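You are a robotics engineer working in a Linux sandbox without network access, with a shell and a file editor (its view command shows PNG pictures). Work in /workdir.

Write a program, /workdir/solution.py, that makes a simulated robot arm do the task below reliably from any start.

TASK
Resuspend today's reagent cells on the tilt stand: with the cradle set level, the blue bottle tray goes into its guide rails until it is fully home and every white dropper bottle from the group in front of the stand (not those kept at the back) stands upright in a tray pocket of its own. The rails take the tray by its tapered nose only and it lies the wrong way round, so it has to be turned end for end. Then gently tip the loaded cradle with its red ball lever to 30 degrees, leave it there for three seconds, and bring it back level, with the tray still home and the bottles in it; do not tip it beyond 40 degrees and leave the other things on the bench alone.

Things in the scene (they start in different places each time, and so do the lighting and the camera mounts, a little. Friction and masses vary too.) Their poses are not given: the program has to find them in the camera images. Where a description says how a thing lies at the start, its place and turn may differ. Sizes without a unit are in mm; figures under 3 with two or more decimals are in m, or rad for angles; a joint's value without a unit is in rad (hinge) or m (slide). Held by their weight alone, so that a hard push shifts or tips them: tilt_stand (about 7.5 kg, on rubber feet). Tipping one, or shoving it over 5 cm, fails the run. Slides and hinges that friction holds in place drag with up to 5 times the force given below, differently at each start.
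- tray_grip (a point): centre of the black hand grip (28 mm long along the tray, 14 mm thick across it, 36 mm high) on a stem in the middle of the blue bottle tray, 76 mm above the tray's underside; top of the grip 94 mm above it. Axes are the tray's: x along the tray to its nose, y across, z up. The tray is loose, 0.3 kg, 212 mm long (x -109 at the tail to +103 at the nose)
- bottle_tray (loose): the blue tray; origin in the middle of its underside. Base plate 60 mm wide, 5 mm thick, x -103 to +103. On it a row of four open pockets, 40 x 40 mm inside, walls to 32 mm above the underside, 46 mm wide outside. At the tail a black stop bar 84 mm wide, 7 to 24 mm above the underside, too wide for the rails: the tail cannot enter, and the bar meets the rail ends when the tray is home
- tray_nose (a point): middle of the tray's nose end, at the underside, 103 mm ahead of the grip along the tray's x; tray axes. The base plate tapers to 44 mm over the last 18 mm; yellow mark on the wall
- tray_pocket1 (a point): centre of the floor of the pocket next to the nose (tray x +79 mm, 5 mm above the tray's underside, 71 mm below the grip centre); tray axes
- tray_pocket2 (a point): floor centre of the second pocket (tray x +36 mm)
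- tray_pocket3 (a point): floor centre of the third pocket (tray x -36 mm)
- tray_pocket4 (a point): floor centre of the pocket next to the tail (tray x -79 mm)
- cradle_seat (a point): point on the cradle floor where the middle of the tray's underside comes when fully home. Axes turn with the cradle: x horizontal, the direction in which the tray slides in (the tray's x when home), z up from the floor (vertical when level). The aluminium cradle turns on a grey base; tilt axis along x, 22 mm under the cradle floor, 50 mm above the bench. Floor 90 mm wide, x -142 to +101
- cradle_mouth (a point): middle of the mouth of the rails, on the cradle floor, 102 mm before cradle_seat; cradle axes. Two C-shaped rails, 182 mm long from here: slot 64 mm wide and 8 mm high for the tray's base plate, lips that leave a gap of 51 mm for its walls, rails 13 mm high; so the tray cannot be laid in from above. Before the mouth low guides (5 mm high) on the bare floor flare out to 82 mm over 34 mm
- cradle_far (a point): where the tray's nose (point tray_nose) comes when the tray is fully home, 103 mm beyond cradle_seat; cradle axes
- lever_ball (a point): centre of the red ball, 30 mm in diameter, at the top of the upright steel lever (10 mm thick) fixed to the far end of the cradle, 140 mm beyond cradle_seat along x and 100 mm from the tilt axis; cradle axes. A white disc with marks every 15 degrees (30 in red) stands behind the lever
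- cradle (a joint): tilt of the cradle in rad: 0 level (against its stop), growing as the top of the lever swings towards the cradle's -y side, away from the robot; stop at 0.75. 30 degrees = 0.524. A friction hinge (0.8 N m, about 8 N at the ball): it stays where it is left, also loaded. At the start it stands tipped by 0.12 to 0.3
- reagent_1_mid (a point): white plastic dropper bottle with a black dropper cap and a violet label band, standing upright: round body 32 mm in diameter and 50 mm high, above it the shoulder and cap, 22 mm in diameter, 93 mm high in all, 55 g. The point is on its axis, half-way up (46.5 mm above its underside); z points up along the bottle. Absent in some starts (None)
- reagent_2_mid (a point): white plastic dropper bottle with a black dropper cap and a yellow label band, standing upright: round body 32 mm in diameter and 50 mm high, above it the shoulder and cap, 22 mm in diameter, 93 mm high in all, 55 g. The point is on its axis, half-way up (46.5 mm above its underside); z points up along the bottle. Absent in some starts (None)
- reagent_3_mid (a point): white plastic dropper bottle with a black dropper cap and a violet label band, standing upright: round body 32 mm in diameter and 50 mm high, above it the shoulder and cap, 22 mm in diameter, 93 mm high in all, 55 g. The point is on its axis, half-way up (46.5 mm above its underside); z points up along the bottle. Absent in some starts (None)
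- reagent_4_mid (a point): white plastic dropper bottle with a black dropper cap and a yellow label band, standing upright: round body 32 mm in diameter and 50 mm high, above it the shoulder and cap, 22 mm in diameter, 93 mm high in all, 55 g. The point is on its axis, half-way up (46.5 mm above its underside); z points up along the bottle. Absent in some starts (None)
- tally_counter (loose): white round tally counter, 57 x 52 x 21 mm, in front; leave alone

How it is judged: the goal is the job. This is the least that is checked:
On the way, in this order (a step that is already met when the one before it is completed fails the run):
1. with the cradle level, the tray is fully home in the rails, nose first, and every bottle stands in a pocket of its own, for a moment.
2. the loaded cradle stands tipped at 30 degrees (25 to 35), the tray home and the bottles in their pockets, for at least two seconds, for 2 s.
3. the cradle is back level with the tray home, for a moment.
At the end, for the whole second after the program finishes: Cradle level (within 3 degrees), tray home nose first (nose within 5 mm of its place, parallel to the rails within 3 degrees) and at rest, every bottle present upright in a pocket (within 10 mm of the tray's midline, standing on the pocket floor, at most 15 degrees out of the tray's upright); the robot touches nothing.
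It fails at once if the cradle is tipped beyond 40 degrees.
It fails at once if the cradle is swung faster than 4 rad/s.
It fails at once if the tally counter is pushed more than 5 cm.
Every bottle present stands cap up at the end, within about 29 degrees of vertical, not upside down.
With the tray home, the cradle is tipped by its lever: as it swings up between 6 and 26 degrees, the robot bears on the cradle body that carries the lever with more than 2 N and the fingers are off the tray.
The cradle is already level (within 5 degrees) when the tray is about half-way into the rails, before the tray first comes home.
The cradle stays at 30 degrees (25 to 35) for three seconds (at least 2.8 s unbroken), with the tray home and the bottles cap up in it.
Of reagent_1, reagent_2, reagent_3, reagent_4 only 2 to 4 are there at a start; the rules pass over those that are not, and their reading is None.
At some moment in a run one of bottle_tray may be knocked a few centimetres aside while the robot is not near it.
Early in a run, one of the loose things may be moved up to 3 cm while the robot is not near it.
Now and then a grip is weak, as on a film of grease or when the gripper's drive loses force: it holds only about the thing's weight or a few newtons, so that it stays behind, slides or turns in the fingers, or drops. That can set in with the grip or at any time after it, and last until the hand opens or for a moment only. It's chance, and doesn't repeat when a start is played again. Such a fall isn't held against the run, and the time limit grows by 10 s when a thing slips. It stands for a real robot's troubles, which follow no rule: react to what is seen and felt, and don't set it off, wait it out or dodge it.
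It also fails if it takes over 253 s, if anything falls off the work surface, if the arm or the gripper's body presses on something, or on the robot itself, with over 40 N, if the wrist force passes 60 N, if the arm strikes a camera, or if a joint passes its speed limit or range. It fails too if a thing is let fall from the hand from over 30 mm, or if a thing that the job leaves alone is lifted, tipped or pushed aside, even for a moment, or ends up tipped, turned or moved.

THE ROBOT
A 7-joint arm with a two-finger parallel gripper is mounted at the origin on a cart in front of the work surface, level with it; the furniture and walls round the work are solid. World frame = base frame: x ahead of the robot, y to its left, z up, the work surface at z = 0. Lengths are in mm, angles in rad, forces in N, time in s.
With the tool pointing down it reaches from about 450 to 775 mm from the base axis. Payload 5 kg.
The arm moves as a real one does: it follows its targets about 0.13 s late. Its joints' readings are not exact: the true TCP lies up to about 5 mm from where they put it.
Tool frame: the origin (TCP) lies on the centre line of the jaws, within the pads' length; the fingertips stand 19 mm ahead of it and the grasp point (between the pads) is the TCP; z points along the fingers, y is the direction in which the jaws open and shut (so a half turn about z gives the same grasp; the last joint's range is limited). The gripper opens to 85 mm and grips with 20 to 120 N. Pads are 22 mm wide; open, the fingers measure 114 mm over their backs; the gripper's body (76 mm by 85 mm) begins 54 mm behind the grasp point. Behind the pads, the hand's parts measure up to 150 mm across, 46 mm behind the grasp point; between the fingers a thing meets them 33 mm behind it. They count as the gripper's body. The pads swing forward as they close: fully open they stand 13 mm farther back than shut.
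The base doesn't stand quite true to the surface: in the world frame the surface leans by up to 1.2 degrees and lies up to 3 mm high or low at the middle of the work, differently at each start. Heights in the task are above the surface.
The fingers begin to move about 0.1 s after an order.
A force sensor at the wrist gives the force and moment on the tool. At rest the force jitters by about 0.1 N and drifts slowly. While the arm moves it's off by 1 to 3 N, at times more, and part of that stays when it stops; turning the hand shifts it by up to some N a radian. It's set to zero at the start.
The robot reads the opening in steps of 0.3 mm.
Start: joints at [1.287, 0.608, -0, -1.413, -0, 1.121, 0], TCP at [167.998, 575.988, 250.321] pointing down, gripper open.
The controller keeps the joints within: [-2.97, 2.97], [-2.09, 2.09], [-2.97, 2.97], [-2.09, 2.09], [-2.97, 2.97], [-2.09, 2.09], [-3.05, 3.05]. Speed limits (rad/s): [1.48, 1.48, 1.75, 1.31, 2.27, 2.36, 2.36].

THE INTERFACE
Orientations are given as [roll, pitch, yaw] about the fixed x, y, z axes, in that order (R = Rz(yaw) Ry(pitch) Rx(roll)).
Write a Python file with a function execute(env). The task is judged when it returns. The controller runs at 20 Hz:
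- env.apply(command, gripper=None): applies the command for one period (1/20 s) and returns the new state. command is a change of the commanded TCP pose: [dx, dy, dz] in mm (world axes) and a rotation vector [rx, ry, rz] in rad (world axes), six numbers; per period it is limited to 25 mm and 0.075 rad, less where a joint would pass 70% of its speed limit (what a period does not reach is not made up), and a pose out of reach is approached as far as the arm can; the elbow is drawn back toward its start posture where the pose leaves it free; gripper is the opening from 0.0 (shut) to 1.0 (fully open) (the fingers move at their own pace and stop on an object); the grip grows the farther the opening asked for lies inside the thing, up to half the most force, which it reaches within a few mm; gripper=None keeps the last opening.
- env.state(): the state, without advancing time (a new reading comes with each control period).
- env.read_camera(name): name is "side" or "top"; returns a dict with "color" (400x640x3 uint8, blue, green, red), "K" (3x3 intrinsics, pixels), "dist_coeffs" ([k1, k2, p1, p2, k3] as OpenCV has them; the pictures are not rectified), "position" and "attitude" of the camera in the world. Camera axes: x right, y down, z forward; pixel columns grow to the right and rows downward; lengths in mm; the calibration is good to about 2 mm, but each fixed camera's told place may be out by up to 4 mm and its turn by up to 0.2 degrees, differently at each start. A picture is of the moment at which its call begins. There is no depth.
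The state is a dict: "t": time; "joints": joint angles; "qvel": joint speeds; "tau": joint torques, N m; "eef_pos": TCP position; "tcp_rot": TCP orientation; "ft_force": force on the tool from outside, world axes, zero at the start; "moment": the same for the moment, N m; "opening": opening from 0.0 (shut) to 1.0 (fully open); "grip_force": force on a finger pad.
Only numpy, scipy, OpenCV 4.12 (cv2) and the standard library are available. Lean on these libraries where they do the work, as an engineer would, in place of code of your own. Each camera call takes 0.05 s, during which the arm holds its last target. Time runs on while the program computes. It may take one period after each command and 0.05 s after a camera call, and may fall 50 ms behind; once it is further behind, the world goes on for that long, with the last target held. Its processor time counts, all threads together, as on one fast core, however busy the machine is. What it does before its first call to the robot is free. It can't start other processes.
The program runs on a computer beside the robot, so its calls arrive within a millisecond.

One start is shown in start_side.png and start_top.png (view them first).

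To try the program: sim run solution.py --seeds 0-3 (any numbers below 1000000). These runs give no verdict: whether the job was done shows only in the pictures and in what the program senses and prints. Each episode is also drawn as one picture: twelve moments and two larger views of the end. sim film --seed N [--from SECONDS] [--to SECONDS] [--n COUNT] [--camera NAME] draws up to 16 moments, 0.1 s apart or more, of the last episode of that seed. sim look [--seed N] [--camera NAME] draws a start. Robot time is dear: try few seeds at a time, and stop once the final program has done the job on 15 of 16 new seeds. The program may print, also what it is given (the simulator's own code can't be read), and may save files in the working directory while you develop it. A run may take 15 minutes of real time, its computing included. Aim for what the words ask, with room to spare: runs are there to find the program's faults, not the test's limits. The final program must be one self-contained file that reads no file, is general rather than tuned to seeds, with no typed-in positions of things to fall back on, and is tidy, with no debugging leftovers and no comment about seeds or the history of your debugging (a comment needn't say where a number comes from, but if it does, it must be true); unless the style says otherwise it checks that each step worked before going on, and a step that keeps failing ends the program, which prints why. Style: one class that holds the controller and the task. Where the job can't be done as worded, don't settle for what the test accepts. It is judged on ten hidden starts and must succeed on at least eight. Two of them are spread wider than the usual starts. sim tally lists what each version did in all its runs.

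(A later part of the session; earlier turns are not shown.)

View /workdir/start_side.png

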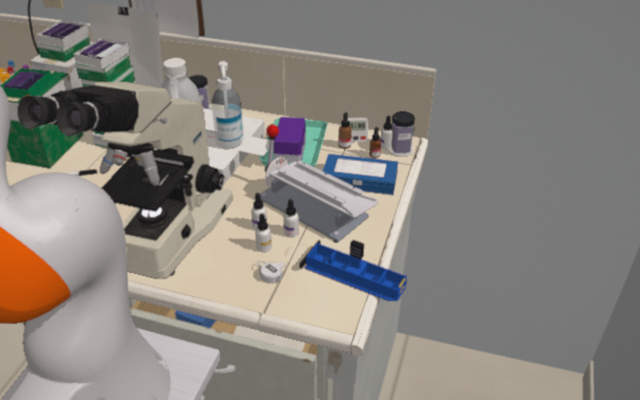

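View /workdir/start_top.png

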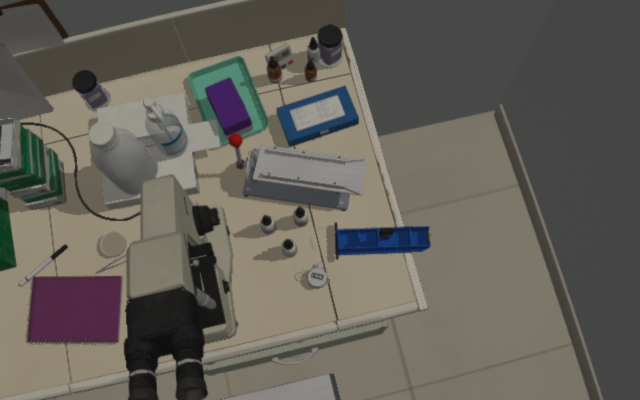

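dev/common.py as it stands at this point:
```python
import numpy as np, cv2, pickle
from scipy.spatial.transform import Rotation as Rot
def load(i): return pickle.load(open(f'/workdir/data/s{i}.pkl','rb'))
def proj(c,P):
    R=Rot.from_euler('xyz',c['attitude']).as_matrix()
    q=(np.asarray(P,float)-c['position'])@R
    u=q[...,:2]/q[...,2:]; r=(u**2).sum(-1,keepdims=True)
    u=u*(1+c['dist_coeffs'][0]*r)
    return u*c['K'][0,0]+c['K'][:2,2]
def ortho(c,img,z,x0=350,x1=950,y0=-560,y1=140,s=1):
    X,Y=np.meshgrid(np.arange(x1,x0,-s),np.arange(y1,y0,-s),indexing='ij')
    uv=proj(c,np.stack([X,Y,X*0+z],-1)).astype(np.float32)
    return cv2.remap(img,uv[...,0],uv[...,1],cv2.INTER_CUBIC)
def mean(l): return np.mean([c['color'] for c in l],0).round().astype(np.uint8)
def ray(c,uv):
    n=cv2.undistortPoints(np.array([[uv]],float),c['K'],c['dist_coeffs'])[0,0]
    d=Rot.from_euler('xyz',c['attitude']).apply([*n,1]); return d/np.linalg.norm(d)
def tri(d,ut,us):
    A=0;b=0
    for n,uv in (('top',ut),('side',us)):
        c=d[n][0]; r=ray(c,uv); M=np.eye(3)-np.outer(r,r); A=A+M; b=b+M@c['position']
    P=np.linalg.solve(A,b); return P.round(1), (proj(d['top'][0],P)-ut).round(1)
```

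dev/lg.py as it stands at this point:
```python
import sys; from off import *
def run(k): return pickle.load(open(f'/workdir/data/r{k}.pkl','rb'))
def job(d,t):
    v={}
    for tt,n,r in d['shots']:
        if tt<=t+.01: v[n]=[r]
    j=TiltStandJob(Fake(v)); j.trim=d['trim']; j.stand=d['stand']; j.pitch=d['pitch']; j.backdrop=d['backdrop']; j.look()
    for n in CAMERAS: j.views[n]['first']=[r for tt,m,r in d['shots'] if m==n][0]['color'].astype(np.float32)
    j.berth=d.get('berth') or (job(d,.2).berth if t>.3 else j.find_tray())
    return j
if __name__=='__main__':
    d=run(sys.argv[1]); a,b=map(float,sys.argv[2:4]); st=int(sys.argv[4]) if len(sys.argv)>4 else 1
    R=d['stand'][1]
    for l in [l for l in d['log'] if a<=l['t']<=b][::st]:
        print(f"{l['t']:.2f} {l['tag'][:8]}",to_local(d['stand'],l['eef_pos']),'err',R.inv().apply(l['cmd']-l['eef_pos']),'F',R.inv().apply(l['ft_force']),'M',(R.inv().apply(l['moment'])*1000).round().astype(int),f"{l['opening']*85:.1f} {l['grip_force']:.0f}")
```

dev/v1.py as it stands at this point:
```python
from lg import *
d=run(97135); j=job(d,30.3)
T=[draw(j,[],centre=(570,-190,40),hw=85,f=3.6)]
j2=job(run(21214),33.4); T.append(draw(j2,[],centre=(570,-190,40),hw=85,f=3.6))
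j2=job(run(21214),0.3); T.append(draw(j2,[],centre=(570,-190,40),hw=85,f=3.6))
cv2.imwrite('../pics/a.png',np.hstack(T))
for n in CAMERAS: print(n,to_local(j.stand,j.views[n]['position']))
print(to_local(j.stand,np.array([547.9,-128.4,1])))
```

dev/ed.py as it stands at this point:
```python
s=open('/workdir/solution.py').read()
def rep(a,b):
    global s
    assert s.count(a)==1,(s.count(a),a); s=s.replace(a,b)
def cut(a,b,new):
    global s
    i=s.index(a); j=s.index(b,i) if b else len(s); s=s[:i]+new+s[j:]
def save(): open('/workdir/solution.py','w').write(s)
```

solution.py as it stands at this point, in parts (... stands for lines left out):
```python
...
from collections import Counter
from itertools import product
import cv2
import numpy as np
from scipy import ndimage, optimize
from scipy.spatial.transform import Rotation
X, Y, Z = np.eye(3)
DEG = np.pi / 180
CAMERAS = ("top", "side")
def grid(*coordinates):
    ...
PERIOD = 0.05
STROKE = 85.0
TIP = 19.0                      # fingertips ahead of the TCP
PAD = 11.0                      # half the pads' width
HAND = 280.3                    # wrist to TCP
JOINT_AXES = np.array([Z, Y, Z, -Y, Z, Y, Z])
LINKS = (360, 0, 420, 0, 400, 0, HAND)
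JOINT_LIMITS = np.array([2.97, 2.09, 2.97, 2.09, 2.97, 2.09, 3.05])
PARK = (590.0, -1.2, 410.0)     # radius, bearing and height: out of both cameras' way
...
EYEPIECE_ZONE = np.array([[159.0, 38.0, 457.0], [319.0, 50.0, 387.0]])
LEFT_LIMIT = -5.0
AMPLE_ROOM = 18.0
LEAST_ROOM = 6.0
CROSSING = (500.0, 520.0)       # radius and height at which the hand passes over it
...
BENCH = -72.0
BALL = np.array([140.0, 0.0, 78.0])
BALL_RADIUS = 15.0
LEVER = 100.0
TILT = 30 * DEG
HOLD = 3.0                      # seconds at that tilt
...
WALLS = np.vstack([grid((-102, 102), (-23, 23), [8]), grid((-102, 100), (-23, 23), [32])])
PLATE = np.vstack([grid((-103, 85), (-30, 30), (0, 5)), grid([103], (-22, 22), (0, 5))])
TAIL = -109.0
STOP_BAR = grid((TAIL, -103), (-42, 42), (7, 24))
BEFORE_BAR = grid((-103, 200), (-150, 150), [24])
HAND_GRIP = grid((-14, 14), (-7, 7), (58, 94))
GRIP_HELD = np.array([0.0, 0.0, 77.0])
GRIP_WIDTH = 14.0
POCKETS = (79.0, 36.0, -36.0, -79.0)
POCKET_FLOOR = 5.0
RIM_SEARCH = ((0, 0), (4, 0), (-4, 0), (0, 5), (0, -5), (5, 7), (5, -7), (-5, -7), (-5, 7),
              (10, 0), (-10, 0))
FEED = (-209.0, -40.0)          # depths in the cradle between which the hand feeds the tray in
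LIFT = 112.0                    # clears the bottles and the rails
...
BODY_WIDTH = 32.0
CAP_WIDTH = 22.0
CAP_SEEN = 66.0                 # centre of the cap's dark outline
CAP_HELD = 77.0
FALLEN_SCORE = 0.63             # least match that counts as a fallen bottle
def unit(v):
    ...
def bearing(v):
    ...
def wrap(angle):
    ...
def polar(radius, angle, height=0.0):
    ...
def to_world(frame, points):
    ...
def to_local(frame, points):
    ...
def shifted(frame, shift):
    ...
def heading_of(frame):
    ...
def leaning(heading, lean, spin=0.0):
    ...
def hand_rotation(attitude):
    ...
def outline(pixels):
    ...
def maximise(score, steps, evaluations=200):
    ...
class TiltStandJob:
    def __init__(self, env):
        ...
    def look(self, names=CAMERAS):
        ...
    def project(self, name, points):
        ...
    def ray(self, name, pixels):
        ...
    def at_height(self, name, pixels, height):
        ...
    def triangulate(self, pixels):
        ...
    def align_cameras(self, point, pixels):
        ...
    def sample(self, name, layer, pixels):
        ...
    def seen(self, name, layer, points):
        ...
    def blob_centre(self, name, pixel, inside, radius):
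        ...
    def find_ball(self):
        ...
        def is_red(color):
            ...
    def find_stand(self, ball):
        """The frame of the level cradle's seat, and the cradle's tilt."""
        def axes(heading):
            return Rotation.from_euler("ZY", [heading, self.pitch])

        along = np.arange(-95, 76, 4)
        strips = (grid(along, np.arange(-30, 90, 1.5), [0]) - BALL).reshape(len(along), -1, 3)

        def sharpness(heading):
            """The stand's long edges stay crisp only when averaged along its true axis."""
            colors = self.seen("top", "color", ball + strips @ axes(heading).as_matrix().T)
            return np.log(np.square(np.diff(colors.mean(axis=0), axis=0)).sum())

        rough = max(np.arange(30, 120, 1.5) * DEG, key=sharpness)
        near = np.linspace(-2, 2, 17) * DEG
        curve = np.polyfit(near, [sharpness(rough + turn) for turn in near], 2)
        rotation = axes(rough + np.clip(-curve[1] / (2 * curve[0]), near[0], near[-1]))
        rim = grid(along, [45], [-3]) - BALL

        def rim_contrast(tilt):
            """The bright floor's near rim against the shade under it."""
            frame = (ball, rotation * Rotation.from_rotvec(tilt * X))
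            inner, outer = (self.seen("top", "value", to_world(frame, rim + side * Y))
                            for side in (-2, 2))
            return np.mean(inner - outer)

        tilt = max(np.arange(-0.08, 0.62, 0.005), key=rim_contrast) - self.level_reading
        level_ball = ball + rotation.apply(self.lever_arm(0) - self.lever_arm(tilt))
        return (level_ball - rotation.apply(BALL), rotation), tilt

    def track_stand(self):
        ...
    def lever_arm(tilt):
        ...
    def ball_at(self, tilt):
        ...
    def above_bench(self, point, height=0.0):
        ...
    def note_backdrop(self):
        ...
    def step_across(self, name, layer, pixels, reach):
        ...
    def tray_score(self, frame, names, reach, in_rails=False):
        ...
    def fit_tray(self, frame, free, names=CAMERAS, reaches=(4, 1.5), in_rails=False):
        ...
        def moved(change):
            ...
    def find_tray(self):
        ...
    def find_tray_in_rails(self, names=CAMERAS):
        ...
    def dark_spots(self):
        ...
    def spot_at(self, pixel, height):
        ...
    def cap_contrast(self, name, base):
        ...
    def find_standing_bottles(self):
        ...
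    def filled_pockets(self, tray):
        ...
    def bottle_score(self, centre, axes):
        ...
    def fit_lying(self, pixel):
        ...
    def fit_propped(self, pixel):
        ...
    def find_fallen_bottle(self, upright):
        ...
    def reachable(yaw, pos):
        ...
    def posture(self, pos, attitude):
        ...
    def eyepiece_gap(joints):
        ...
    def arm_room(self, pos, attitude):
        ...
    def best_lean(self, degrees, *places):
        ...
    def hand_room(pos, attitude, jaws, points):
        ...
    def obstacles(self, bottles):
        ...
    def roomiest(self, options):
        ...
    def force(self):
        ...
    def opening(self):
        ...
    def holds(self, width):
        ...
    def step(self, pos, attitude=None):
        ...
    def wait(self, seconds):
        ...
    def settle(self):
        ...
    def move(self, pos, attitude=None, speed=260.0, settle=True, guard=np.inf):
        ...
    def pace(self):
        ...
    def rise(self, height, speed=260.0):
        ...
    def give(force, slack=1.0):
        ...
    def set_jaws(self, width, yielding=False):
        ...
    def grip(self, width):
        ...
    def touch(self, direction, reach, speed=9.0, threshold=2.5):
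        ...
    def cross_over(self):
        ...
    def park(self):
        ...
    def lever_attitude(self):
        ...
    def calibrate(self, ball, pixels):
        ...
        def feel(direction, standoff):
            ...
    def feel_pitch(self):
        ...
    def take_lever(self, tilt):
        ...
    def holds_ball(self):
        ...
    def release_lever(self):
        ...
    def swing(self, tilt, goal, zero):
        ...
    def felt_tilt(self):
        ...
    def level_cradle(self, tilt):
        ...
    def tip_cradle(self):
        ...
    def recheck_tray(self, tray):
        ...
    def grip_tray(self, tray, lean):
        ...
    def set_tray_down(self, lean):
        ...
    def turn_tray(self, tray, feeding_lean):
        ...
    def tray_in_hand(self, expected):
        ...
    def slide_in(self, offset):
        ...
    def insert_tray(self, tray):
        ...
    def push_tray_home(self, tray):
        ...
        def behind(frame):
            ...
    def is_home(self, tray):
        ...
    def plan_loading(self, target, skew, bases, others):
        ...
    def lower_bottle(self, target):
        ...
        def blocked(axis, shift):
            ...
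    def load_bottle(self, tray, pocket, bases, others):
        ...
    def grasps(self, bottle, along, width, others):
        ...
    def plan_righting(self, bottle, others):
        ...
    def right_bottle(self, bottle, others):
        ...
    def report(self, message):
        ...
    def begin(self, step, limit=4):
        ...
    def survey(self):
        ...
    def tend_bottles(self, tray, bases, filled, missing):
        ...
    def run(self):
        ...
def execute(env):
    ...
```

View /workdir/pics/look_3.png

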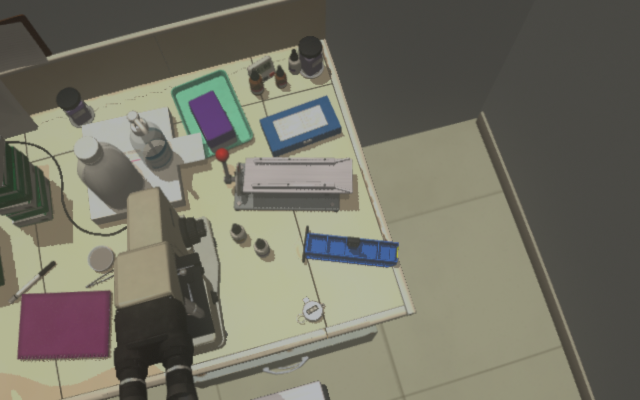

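```bash
cd /workdir && mkdir -p data/look && time (for s in $(seq 300 363); do for c in top side; do p=$(sim look --seed $s --camera $c | sed 's/picture: //'); cp "$p" data/look/${s}_$c.png || break 2; done; done); ls data/look | wc -l
```

```text
128

real	6m33.389s
user	0m4.916s
sys	0m1.469s
```

```bash
cd /workdir/dev && cat > calib.py <<'E'
from common import *
from scipy import optimize
import glob
sift=cv2.SIFT_create(contrastThreshold=0.02); cl=cv2.createCLAHE(2.,(4,4))
def feat(im):
    g=cl.apply(cv2.cvtColor(im,cv2.COLOR_BGR2GRAY)); k,d=sift.detectAndCompute(g,None); return np.float32([p.pt for p in k]),d
refs={n:[] for n in ('top','side')}
for i in range(12):
    for n in refs:
        c=load(i)[n][0]; p,d=feat(c['color'])
        P=np.array([(lambda r:c['position']+r*(15-c['position'][2])/r[2])(ray(c,u)) for u in p])
        ok=(P[:,0]>230)&(P[:,0]<1050)&(P[:,1]>-470)&(P[:,1]<600)
        refs[n].append((c,P[ok],d[ok]))
out={}
for s in range(300,364):
    out[s]={}
    for n in refs:
        im=cv2.imread(f'/workdir/data/look/{s}_{n}.png'); p,d=feat(im); A=[];B=[]
        for c,P,D in refs[n]:
            for m,m2 in cv2.BFMatcher().knnMatch(D,d,k=2):
                if m.distance<.7*m2.distance: A.append(P[m.queryIdx]);B.append(p[m.trainIdx])
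        A=np.array(A);B=np.array(B)
        x0=np.mean([np.r_[c['position'],c['attitude']] for c,_,_ in refs[n]],0)
        cam=lambda x:dict(c,position=x[:3],attitude=x[3:],color=im)
        f=lambda x:np.r_[(proj(cam(x),A)-B).ravel(),np.repeat((x-x0)[:3]/30,20)]
        x=x0
        for sc in (10,3,1): x=optimize.least_squares(f,x,loss='cauchy',f_scale=sc,x_scale=[1e3]*3+[1]*3).x
        out[s][n]=[cam(x)]
        if s<306: print(s,n,len(A),(np.abs(f(x))<1).mean().round(2),x.round(3))
pickle.dump(out,open('/workdir/data/looks.pkl','wb'))
E
python3 calib.py; cat > wide.py <<'E'
from lg import *
def starts():
    D={i:load(i) for i in range(12)}
    D[100]={n:[r] for t,n,r in run(97135)['shots'][:2]}
    D.update(pickle.load(open('/workdir/data/looks.pkl','rb'))); return D
def first(d):
    j=TiltStandJob(Fake(d)); j.look(); ball,px=j.find_ball(); j.align_cameras(ball,px); j.ball=ball
    j.stand,j.tilt=j.find_stand(ball); j.note_backdrop(); return j
if __name__=='__main__':
  T=[]
  for s,d in starts().items():
    try:
        j=first(d); tray=j.berth=j.find_tray(); B=j.find_standing_bottles()
        print(s,j.ball,f'hd {heading_of(j.stand)/DEG:.0f} tilt {j.tilt:.2f}','!!' if not .1<j.tilt<.33 else '','tray',tray[0],f'{heading_of(tray)/DEG:.0f} sc {j.tray_score(tray,CAMERAS,1.5):.2f}',len(B),'rails',j.find_tray_in_rails() is not None,[int(to_local(j.stand,b)[1]) for b in B])
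        R=j.stand[1]*Rot.from_rotvec(j.tilt*X); cr=(j.ball-R.apply(BALL),R)
        im=draw(j,[rect(cr,-142,101,45,0),rect(tray,-109,-103,42,24)]+[[b,b+93*Z] for b in B],centre=(520,-220,40),hw=105,f=1.15); im=im[:len(im)//2].copy()
        cv2.putText(im,f'{s}:{len(B)}',(2,14),0,.5,(0,255,255),2); T.append(im)
    except RuntimeError as e: print(s,'ERR',e)
  T+=[T[0]*0]*(80-len(T))
  for k in range(2): cv2.imwrite(f'/workdir/pics/w{k}.png',np.vstack([np.hstack(T[40*k+8*r:40*k+8*r+8]) for r in range(5)]))
E
python3 wide.py
```

```text
300 top 2295 0.39 [ 9.548100e+01 -1.674560e+02  1.388869e+03 -2.833000e+00  4.000000e-03
 -1.763000e+00]
300 side 1863 0.28 [-5.11775e+02 -5.52696e+02  9.24420e+02 -2.21200e+00  4.40000e-02
 -1.30100e+00]
301 top 1826 0.36 [ 9.680200e+01 -1.772750e+02  1.387536e+03 -2.851000e+00  1.400000e-02
 -1.774000e+00]
301 side 1773 0.31 [-5.17989e+02 -5.52817e+02  9.12581e+02 -2.23100e+00  4.00000e-03
 -1.27200e+00]
302 top 3211 0.4 [ 9.402000e+01 -1.932990e+02  1.386709e+03 -2.850000e+00  4.000000e-03
 -1.753000e+00]
302 side 2531 0.25 [-4.96677e+02 -5.42182e+02  9.25508e+02 -2.25300e+00  1.70000e-02
 -1.30100e+00]
303 top 2737 0.39 [ 1.039200e+02 -1.490750e+02  1.366477e+03 -2.832000e+00 -4.000000e-03
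 -1.804000e+00]
303 side 2100 0.3 [-5.11101e+02 -5.58873e+02  9.14840e+02 -2.22200e+00  1.20000e-02
 -1.27700e+00]
304 top 2496 0.38 [ 8.289700e+01 -1.749080e+02  1.375864e+03 -2.814000e+00  7.000000e-03
 -1.825000e+00]
304 side 2109 0.25 [-4.97302e+02 -5.50613e+02  9.19841e+02 -2.22500e+00  2.90000e-02
 -1.29200e+00]
305 top 3121 0.39 [ 8.693100e+01 -1.833580e+02  1.374853e+03 -2.816000e+00  1.000000e-03
 -1.784000e+00]
305 side 2546 0.29 [-5.10336e+02 -5.48005e+02  9.16061e+02 -2.22300e+00 -4.00000e-03
 -1.29100e+00]
0 [666.3 -85.9 141.1] hd 72 tilt 0.29  tray [ 375.6 -314.8   -6.8] -103 sc 0.71 2 rails False [153, 197]
1 [647.5 -65.2 143.9] hd 78 tilt 0.16  tray [ 380.8 -333.8   -0.7] -113 sc 0.64 4 rails False [104, 192, 177, 115]
2 [669.4 -96.8 155.3] hd 66 tilt 0.14  tray [ 398.  -314.4    0.8] -124 sc 0.62 4 rails False [183, 106, 109, 216]
3 [626.2 -83.6 151. ] hd 73 tilt 0.09 !! tray [ 371.2 -335.6   -6.4] -121 sc 0.68 4 rails False [189, 106, 117, 167]
4 [ 627.  -119.9  149.1] hd 76 tilt 0.22  tray [ 397.6 -351.7    5.7] -111 sc 0.65 4 rails False [108, 136, 181, 181]
5 [ 612.2 -119.2  153.6] hd 77 tilt 0.21  tray [ 363.9 -346.7    1. ] -118 sc 0.67 4 rails False [175, 164, 109, 111]
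6 [ 657.3 -115.9  154.1] hd 70 tilt 0.15  tray [ 397.9 -305.5    7.6] -111 sc 0.66 2 rails False [141, 163]
7 [675.  -99.4 150.8] hd 66 tilt 0.30  tray [ 405.1 -309.2   -2.6] -101 sc 0.70 4 rails False [166, 206, 184, 112]
8 [653.7 -91.  143.7] hd 76 tilt 0.26  tray [ 409.8 -338.6   -1.5] -114 sc 0.64 4 rails False [110, 143, 185, 205]
9 [ 639.8 -106.2  136.8] hd 74 tilt 0.21  tray [ 388.2 -320.8   -8.6] -115 sc 0.64 3 rails False [106, 106, 178]
10 [690.  -77.  148.1] hd 67 tilt 0.27  tray [ 413.5 -316.7    1.4] -96 sc 0.57 2 rails False [118, 186]
11 [663.4 -95.8 156.7] hd 66 tilt 0.24  tray [ 364.4 -307.6    9.7] -122 sc 0.60 3 rails False [96, 129, 195]
100 [650.2 -85.9 142.2] hd 74 tilt -0.01 !! tray [ 403.6 -310.    -1.4] -112 sc 0.60 2 rails False [179, 146]
300 [670.5 -69.1 146.4] hd 77 tilt 0.27  tray [ 388.  -337.5   -9.8] -102 sc 0.51 3 rails False [140, 197, 268]
301 [659.5 -91.2 144.7] hd 78 tilt -0.02 !! tray [ 413.7 -316.7  -13.4] -124 sc 0.53 3 rails False [242, 138, 205]
302 [660.8 -77.5 148. ] hd 74 tilt 0.29  tray [ 406.4 -343.8   -7.9] -115 sc 0.69 4 rails False [116, 121, 176, 202]
303 [663.3 -81.9 147.5] hd 69 tilt 0.14  tray [ 408.4 -347.5   -6.6] -100 sc 0.66 3 rails False [204, 121, 182]
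304 [672.2 -67.2 149.3] hd 74 tilt 0.21  tray [ 379.2 -314.3  -10.1] -126 sc 0.45 3 rails False [126, 154, 204]
305 [620.9 -90.9 147.8] hd 78 tilt 0.26  tray [ 388.6 -348.1   -3.1] -96 sc 0.70 3 rails False [108, 147, 173]
306 [643.7 -91.4 150.4] hd 77 tilt 0.22  tray [ 418.3 -312.4   -8.6] -125 sc 0.57 3 rails False [173, 207, 105]
307 [656.8 -58.6 150. ] hd 73 tilt 0.18  tray [ 384.2 -325.4   -7.5] -112 sc 0.53 3 rails False [119, 171, 201]
308 [656.5 -74.6 146.2] hd 73 tilt 0.23  tray [ 410.7 -312.    -1.3] -111 sc 0.67 4 rails False [133, 114, 184, 196]
309 [664.6 -86.4 146.5] hd 74 tilt 0.25  tray [ 377.6 -322.    -0.3] -117 sc 0.67 4 rails False [213, 184, 120, 120]
310 [639.9 -61.8 153.6] hd 75 tilt 0.20  tray [ 377.6 -341.8   -1. ] -105 sc 0.66 3 rails False [127, 187, 160]
311 [648.7 -82.3 148. ] hd 75 tilt -0.04 !! tray [ 373.1 -313.8   -3.7] -124 sc 0.47 4 rails False [134, 126, 186, 225]
312 [ 667.2 -102.1  145.5] hd 69 tilt 0.30  tray [ 374.8 -351.7   -7.4] -108 sc 0.64 3 rails False [138, 109, 171]
313 [665.3 -92.3 149. ] hd 71 tilt 0.27  tray [ 396.3 -326.6   -5.8] -103 sc 0.68 3 rails False [126, 163, 203]
314 [ 657.8 -100.4  143.4] hd 73 tilt 0.30  tray [ 413.7 -328.9  -14.5] -124 sc 0.54 3 rails False [147, 211, 142]
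315 [665.4 -97.7 147.2] hd 76 tilt 0.29  tray [ 377.3 -319.5  -10.5] -123 sc 0.68 3 rails False [206, 107, 150]
316 [668.1 -97.2 149.9] hd 67 tilt 0.20  tray [ 412.8 -345.8   -2.4] -110 sc 0.65 4 rails False [118, 136, 176, 202]
317 [642.  -63.3 148.7] hd 75 tilt 0.16  tray [ 380.4 -334.9   -2.6] -102 sc 0.69 4 rails False [104, 110, 162, 184]
318 [683.1 -91.5 146.7] hd 69 tilt 0.32  tray [ 413.6 -351.3   -5.2] -116 sc 0.68 4 rails False [148, 110, 150, 212]
319 [648.3 -97.2 153.1] hd 69 tilt 0.11  tray [ 383.1 -336.4    1.8] -105 sc 0.72 4 rails False [107, 110, 158, 183]
320 [668.1 -67.4 150.6] hd 73 tilt 0.22  tray [ 397.1 -319.    -4.9] -116 sc 0.66 4 rails False [199, 136, 185, 110]
321 [669.3 -67.1 146.4] hd 74 tilt 0.23  tray [ 398.3 -306.2    0.6] -110 sc 0.68 4 rails False [117, 179, 145, 212]
322 [662.9 -93.2 147.4] hd 69 tilt 0.29  tray [ 396.2 -343.6   -6.5] -111 sc 0.58 2 rails False [126, 169]
323 [ 648.7 -119.8  148.8] hd 75 tilt 0.26  tray [ 370.9 -317.9    0.3] -96 sc 0.65 3 rails False [205, 116, 113]
324 [657.3 -74.3 148. ] hd 69 tilt 0.30  tray [ 394.  -312.4    2.2] -101 sc 0.70 2 rails False [149, 168]
325 [666.9 -74.8 150. ] hd 70 tilt 0.14  tray [ 403.4 -349.1   -3.9] -118 sc 0.55 3 rails False [105, 198, 212]
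326 [625.  -97.6 147.9] hd 78 tilt 0.15  tray [ 388.4 -318.8   -5.3] -108 sc 0.71 3 rails False [111, 156, 120]
327 [676.7 -95.  146. ] hd 71 tilt 0.02 !! tray [ 414.6 -326.6   -3.6] -102 sc 0.70 3 rails False [150, 229, 166]
328 [631.3 -83.7 150. ] hd 74 tilt 0.24  tray [ 405.  -321.5    1.5] -98 sc 0.60 2 rails False [117, 211]
329 [ 605.  -116.8  151.7] hd 79 tilt 0.12  tray [ 388.9 -316.4   -3.9] -97 sc 0.51 2 rails False [71, 109]
330 [ 645.3 -101.1  152.6] hd 78 tilt 0.11  tray [ 375.4 -339.1   -4.6] -102 sc 0.69 4 rails False [185, 102, 158, 104]
331 [677.  -98.9 148. ] hd 69 tilt 0.28  tray [ 406.6 -331.4    0.6] -104 sc 0.64 4 rails False [209, 119, 108, 216]
332 [648.6 -71.9 146.3] hd 74 tilt 0.23  tray [ 383.2 -338.    -9.7] -120 sc 0.63 4 rails False [111, 188, 169, 121]
333 [659.9 -85.6 148.3] hd 76 tilt 0.23  tray [ 410.  -344.2   -5.3] -115 sc 0.50 4 rails False [106, 154, 141, 206]
334 [654.7 -95.4 145.3] hd 79 tilt 0.25  tray [ 403.3 -318.3   -9.5] -119 sc 0.62 2 rails False [102, 194]
335 [670.4 -90.2 146.9] hd 70 tilt -0.03 !! tray [ 413.  -337.6   -6.4] -113 sc 0.56 4 rails False [177, 235, 239, 133]
336 [669.6 -83.3 146.3] hd 73 tilt 0.23  tray [ 390.4 -329.6   -3. ] -121 sc 0.71 3 rails False [193, 131, 122]
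337 [ 622.6 -120.6  145.7] hd 78 tilt 0.27  tray [ 396.  -321.5    2.5] -99 sc 0.64 3 rails False [83, 132, 230]
338 [641.2 -68.7 151.8] hd 74 tilt 0.14  tray [ 367.7 -335.7   -1.8] -114 sc 0.68 4 rails False [183, 123, 110, 173]
339 [660.3 -53.  149.6] hd 77 tilt 0.28  tray [ 374.  -326.1    0.7] -109 sc 0.67 3 rails False [152, 100, 199]
340 [ 634.  -113.7  147. ] hd 73 tilt 0.22  tray [ 383.2 -338.8   -7.7] -116 sc 0.65 4 rails False [163, 104, 158, 114]
341 [653.5 -87.7 146.9] hd 73 tilt 0.24  tray [ 383.8 -328.8   -4.8] -97 sc 0.51 1 rails False [129]
342 [650.  -57.8 144.9] hd 76 tilt 0.21  tray [ 397.9 -306.9   -1.9] -98 sc 0.66 4 rails False [118, 157, 99, 181]
343 [645.4 -78.4 150.7] hd 78 tilt 0.23  tray [ 383.4 -310.6    1.7] -99 sc 0.74 4 rails False [167, 103, 112, 186]
344 [662.2 -65.3 150.1] hd 72 tilt 0.13  tray [ 379.  -351.5   -2.6] -126 sc 0.67 2 rails False [170, 181]
345 [670.8 -60.  148.3] hd 79 tilt 0.30  tray [ 417.2 -313.9   -8.9] -122 sc 0.69 4 rails False [126, 118, 202, 193]
346 [651.6 -96.1 143.7] hd 67 tilt 0.30  tray [ 381.4 -333.8   -0.2] -97 sc 0.67 2 rails False [150, 184]
347 [ 657.8 -112.4  149.1] hd 68 tilt 0.18  tray [ 412.5 -310.3   -2.6] -122 sc 0.63 4 rails False [111, 203, 151, 201]
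348 [658.  -76.4 145.1] hd 74 tilt 0.20  tray [ 404.8 -348.8  -10.4] -100 sc 0.61 4 rails False [121, 171, 115, 197]
349 [675.4 -82.7 144.8] hd 69 tilt 0.19  tray [ 400.5 -330.6   -7.9] -99 sc 0.61 4 rails False [112, 111, 214, 198]
350 [652.5 -70.8 147.8] hd 78 tilt 0.23  tray [ 402.5 -323.8   -1.7] -114 sc 0.69 3 rails False [158, 241, 140]
351 [649.8 -86.6 147.8] hd 76 tilt 0.18  tray [ 382.9 -316.9   -7.1] -105 sc 0.62 4 rails False [104, 130, 165, 210]
352 [ 634.4 -110.7  148.8] hd 74 tilt 0.15  tray [ 413.7 -335.8   -2.9] -106 sc 0.66 4 rails False [103, 192, 166, 107]
353 [669.2 -86.5 149.8] hd 66 tilt 0.21  tray [ 407.2 -332.8    0.3] -97 sc 0.69 3 rails False [136, 189, 107]
354 ERR the tray does not lie with its grip up
355 [666.3 -80.3 148. ] hd 71 tilt 0.26  tray [ 380.6 -351.   -12.7] -124 sc 0.55 3 rails False [108, 177, 174]
356 [ 640.4 -117.7  151. ] hd 69 tilt 0.12  tray [ 387.9 -313.6   -3.2] -124 sc 0.66 2 rails False [137, 186]
357 [615.  -88.9 153.8] hd 79 tilt 0.17  tray [ 368.1 -345.4    6.4] -121 sc 0.56 3 rails False [135, 181, 140]
358 [634.9 -92.9 150.1] hd 72 tilt 0.19  tray [ 381.2 -311.    -0.9] -118 sc 0.59 4 rails False [125, 154, 186, 103]
359 [642.9 -74.9 147.2] hd 78 tilt 0.23  tray [ 404.7 -311.1    1.9] -113 sc 0.68 3 rails False [164, 183, 127]
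360 [640.5 -69.3 151.5] hd 77 tilt 0.12  tray [ 369.5 -334.1   -3.2] -104 sc 0.69 4 rails False [112, 100, 193, 195]
361 [666.7 -89.8 154. ] hd 68 tilt 0.12  tray [ 396.7 -309.2   -1.9] -117 sc 0.66 2 rails False [113, 155]
362 [661.8 -86.5 150.4] hd 66 tilt 0.13  tray [ 390.1 -320.6    0.3] -98 sc 0.58 3 rails False [187, 106, 104]
363 [664.5 -63.7 148.2] hd 75 tilt 0.26  tray [ 387.  -323.8    1.4] -106 sc 0.65 2 rails False [138, 144]
```

View /workdir/pics/w0.png

View /workdir/pics/w1.png

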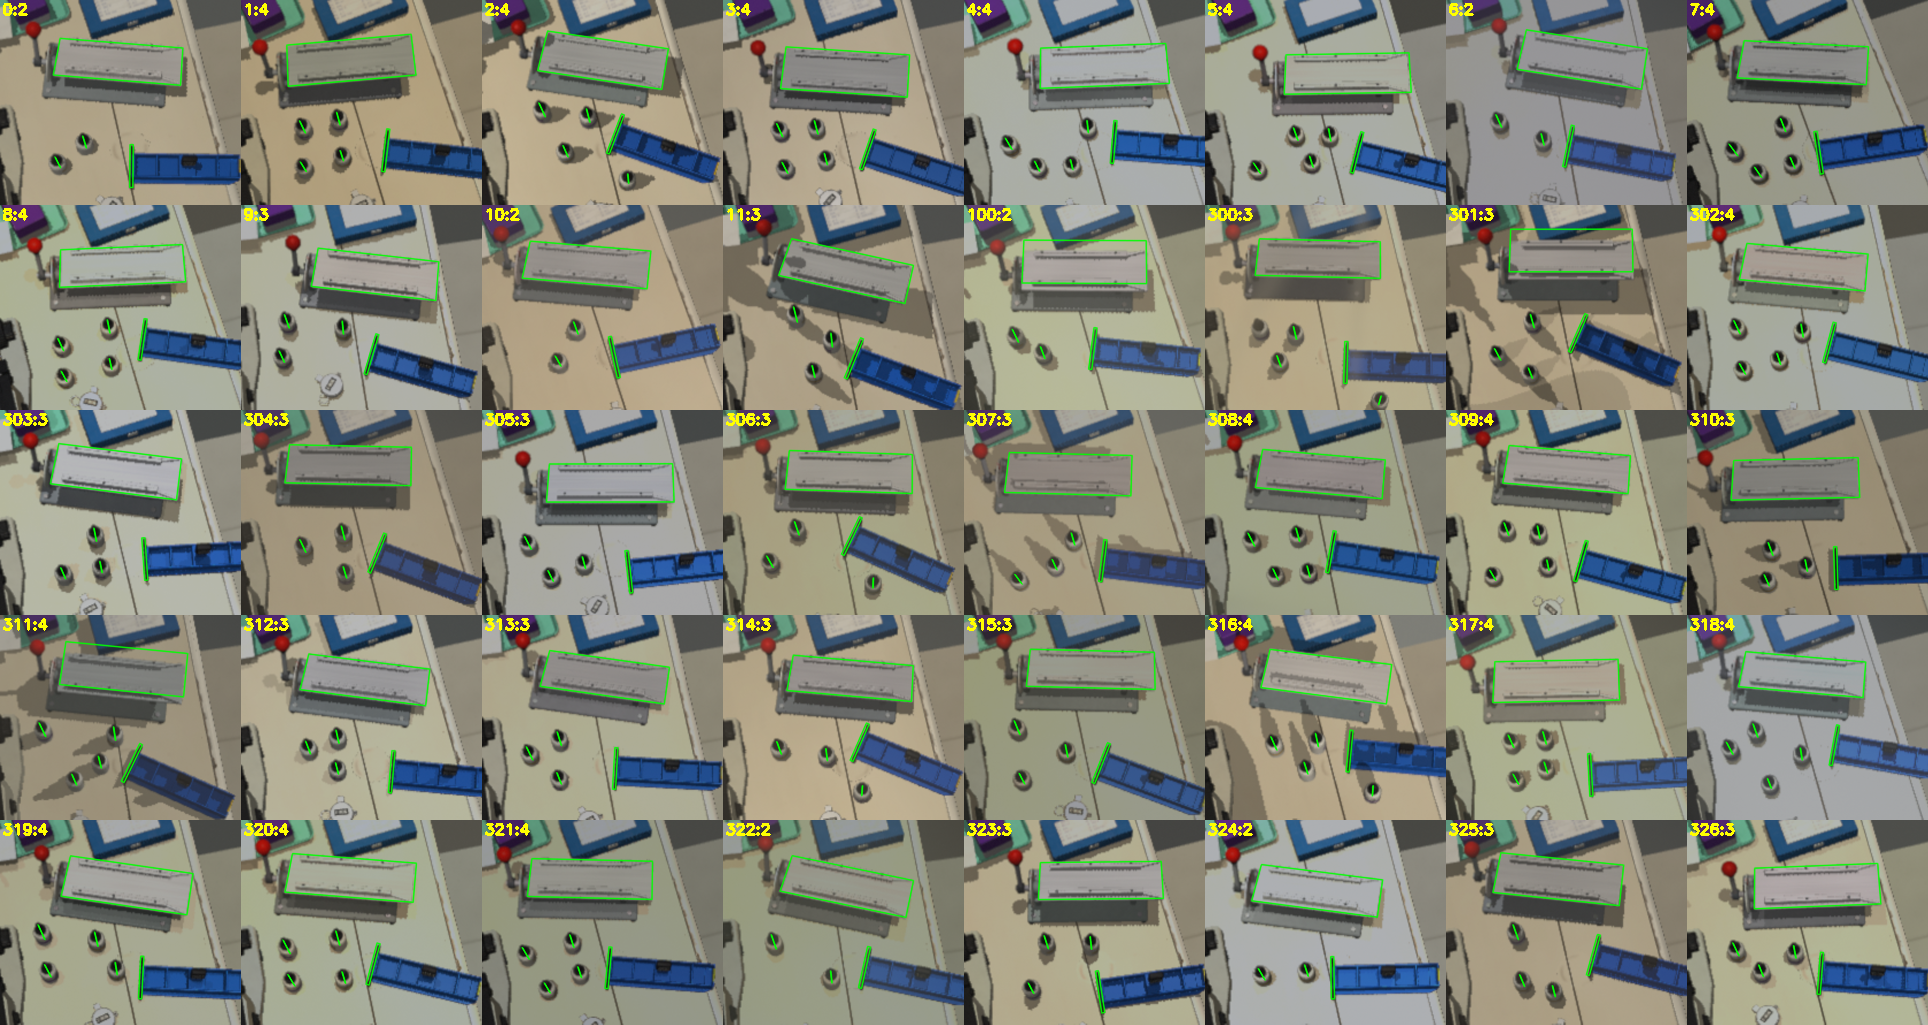

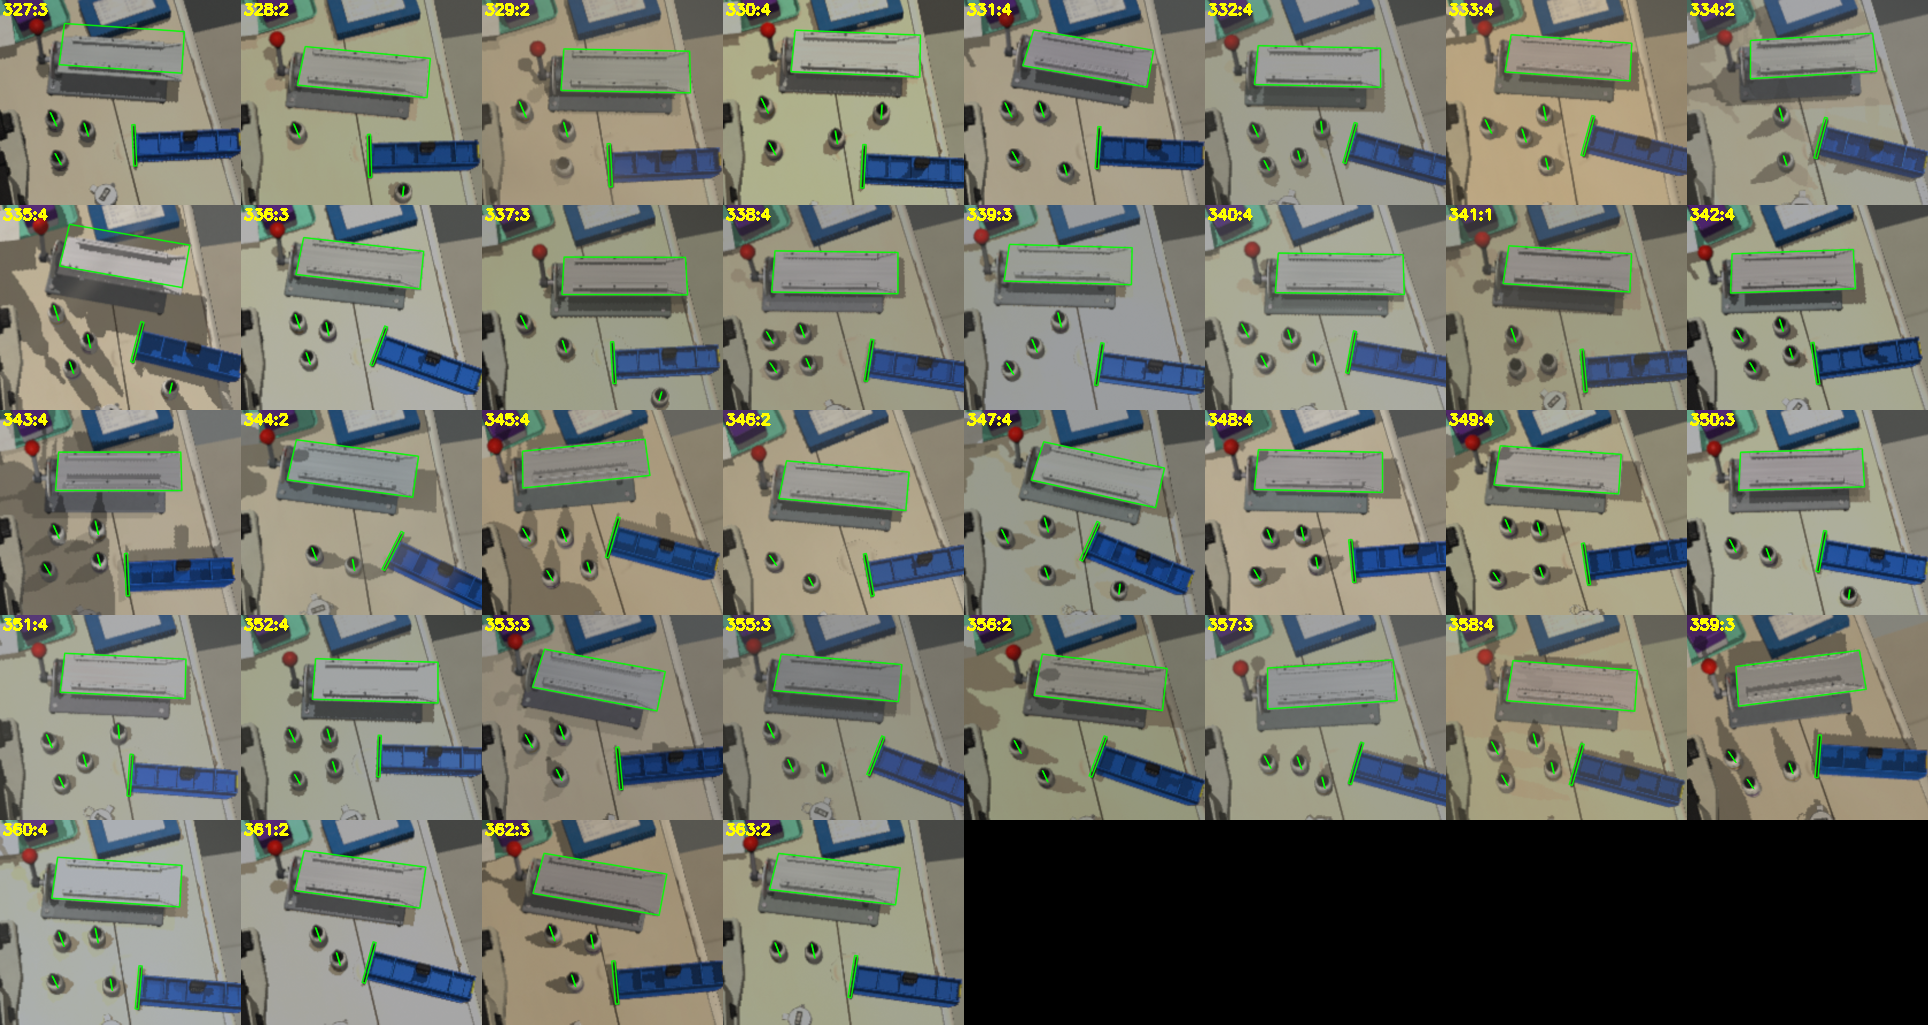

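```bash
cd /workdir/dev && cat > v1.py <<'E'
from wide import *
D=starts()
cv2.imwrite('../pics/a.png',np.hstack([draw(first(D[s]),[],centre=(500,-220,40),hw=110,f=2.25) for s in (300,329,341,354)]))
E
python3 v1.py
```

View /workdir/pics/a.png

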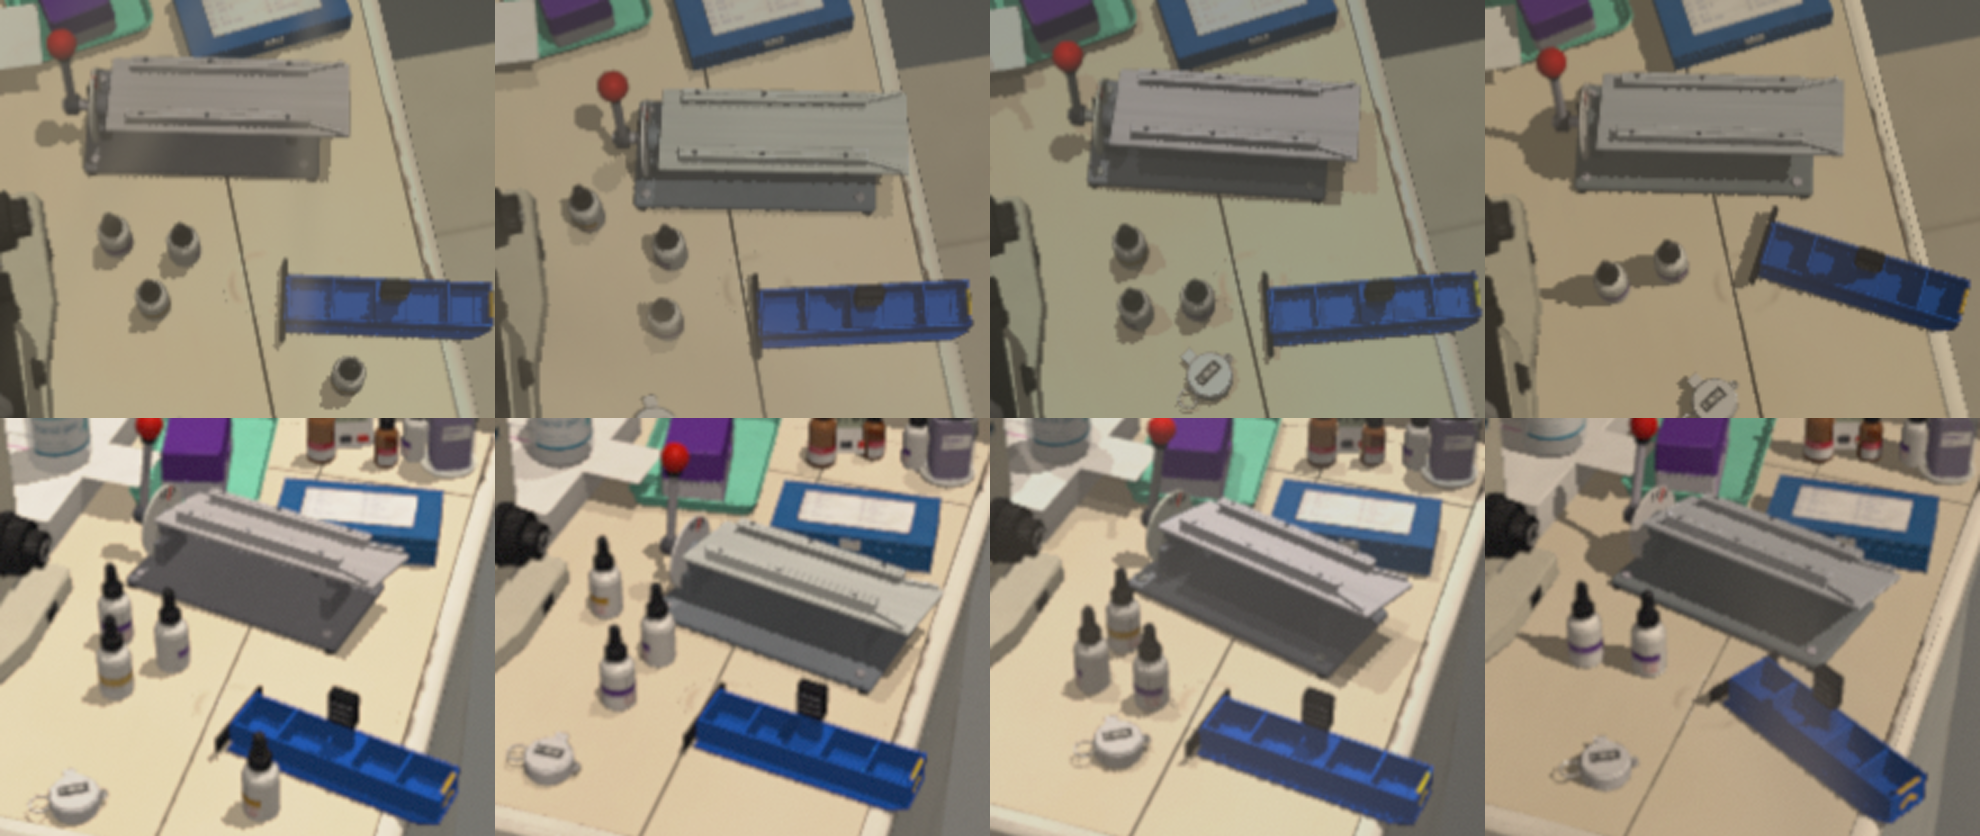

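```bash
cd /workdir/dev && cat > v1.py <<'E'
from wide import *
D=starts(); J={s:first(d) for s,d in D.items()}
ys=np.arange(-70,130,.25); along=np.arange(-95,76,4); rows=[]
for s,j in sorted(J.items(),key=lambda x:x[1].tilt):
    fr=(j.ball,j.stand[1]*Rot.from_rotvec(j.tilt*X))
    r=np.hstack([np.mean([j.seen(n,'color',to_world(fr,grid([x],ys,[-3])-BALL)) for x in along],0)[None] for n in CAMERAS])
    r=np.repeat(r,12,0).astype(np.uint8); cv2.putText(r,f'{s} {j.tilt:.2f}',(720,10),0,.35,(0,0,255)); rows.append(r)
im=np.vstack([np.zeros((16,1600,3),np.uint8)]+rows)
for k in (0,800):
  for y in range(-60,130,20): cv2.putText(im,f'|{y}',(k+(y+70)*4-2,12),0,.4,(255,255,255))
cv2.imwrite('../pics/a.png',im)
E
python3 v1.py
```

View /workdir/pics/a.png

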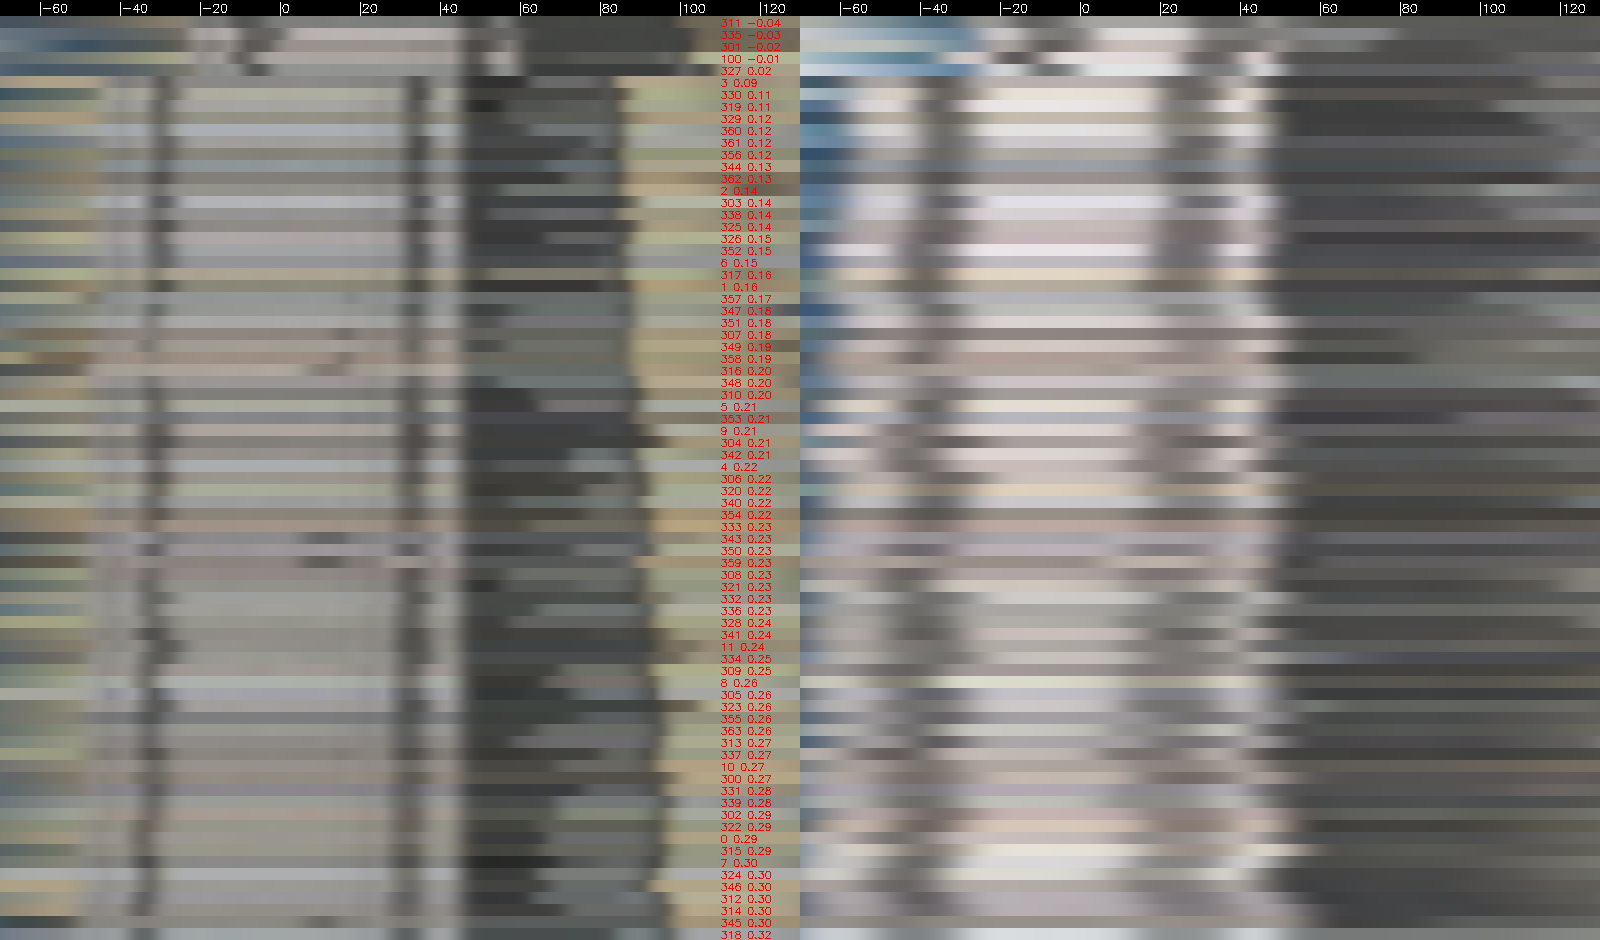

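```bash
cd /workdir/dev && cp ../solution.py sol_v15.py && python3 - <<'E'
from wide import *
D=starts(); J={s:first(d) for s,d in D.items()}
pickle.dump({s:j.tilt for s,j in J.items()},open('../data/tilt0.pkl','wb'))
along=np.arange(-95,76,4); Yb=[]
for s,j in J.items():
    if j.tilt<.05: continue
    fr=(j.ball,j.stand[1]*Rot.from_rotvec(j.tilt*X))
    f=lambda y:np.mean(j.seen('top','value',to_world(fr,grid(along,[y-2],[13])-BALL))-j.seen('top','value',to_world(fr,grid(along,[y+2],[13])-BALL)))
    Yb.append(max(np.arange(34,45,.1),key=f))
print(np.mean(Yb),np.std(Yb))
from ed import *
rep('''        rim = grid(along, [45], [-3]) - BALL

        def rim_contrast(tilt):
            """The bright floor's near rim against the shade under it."""
''','''        rims = np.vstack([grid(along, [45], [-3]), grid(along, [39], [13])]) - BALL

        def rim_contrast(tilt):
            """The bright rims of the floor and of the near rail against the shade under them."""
''')
rep("to_world(frame, rim + side * Y)","to_world(frame, rims + side * Y)")
save()
E
python3 - <<'E'
from wide import *
D=starts(); t0=pickle.load(open('../data/tilt0.pkl','rb'))
print({s:(round(t0[s],3),round(first(d).tilt,3)) for s,d in D.items() if abs(first(d).tilt-t0[s])>.011})
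import glob
for f in glob.glob('../data/r*.pkl'):
    k=f[9:-4]; d=run(k)
    if 'backdrop' not in d: continue
    o=[]
    for t,n,r in d['shots']:
        if n=='top':
            j=job(d,t+.1); o.append(f"{t:.0f}:{j.find_stand(j.find_ball()[0])[1]:.3f}")
    print(k,*o)
E
```

```text
39.22500000000007 0.6838920480114874
{100: (np.float64(-0.015), np.float64(0.24)), 301: (np.float64(-0.02), np.float64(0.25)), 311: (np.float64(-0.04), np.float64(0.19)), 327: (np.float64(0.015), np.float64(0.305)), 335: (np.float64(-0.03), np.float64(0.24))}
93859 0:0.140 33:0.000 61:0.000 71:0.000 85:0.000 99:0.000 113:0.000 126:0.000 150:-0.005
31997 0:0.210 32:-0.005 61:0.000 70:0.000 83:0.000 97:0.000 111:0.000 125:-0.005 148:-0.010
90311 0:0.205 33:-0.010 62:-0.010 71:-0.005 85:-0.005 99:-0.010 113:-0.010 126:-0.015 149:-0.015
36806 0:0.155 32:0.015 45:0.015 73:0.015 83:0.020 96:0.015 110:0.015 124:0.015 138:0.015 161:0.010
3329 0:0.295 33:0.005 60:0.005 70:0.000 83:0.000 98:0.000 115:0.000 124:0.000 139:0.000 162:0.000 181:0.000 204:0.000 218:0.000 241:-0.005
4759 0:0.195 31:0.015 60:0.020 70:0.020 83:0.020 98:0.015 115:0.015 131:0.015 151:0.015 165:0.010 188:0.005
97135 0:0.230 30:0.190
86864 0:0.080 33:-0.025 42:-0.025 70:-0.025 79:-0.025 93:-0.025 106:-0.025 119:-0.025 133:-0.030 156:-0.035
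10 0:0.270 33:0.010 61:0.010 69:0.010 84:0.005
21214 0:0.270 33:0.010 61:0.010 69:0.010 86:0.010 99:0.010 123:0.010 137:0.005 161:0.005
1 0:0.155 29:0.015 57:0.020 68:0.020 79:0.020 89:0.015 97:0.015 109:0.015
9 0:0.195 31:0.015 60:0.020 70:0.020 83:0.015 90:0.020 98:0.020 105:0.020
```

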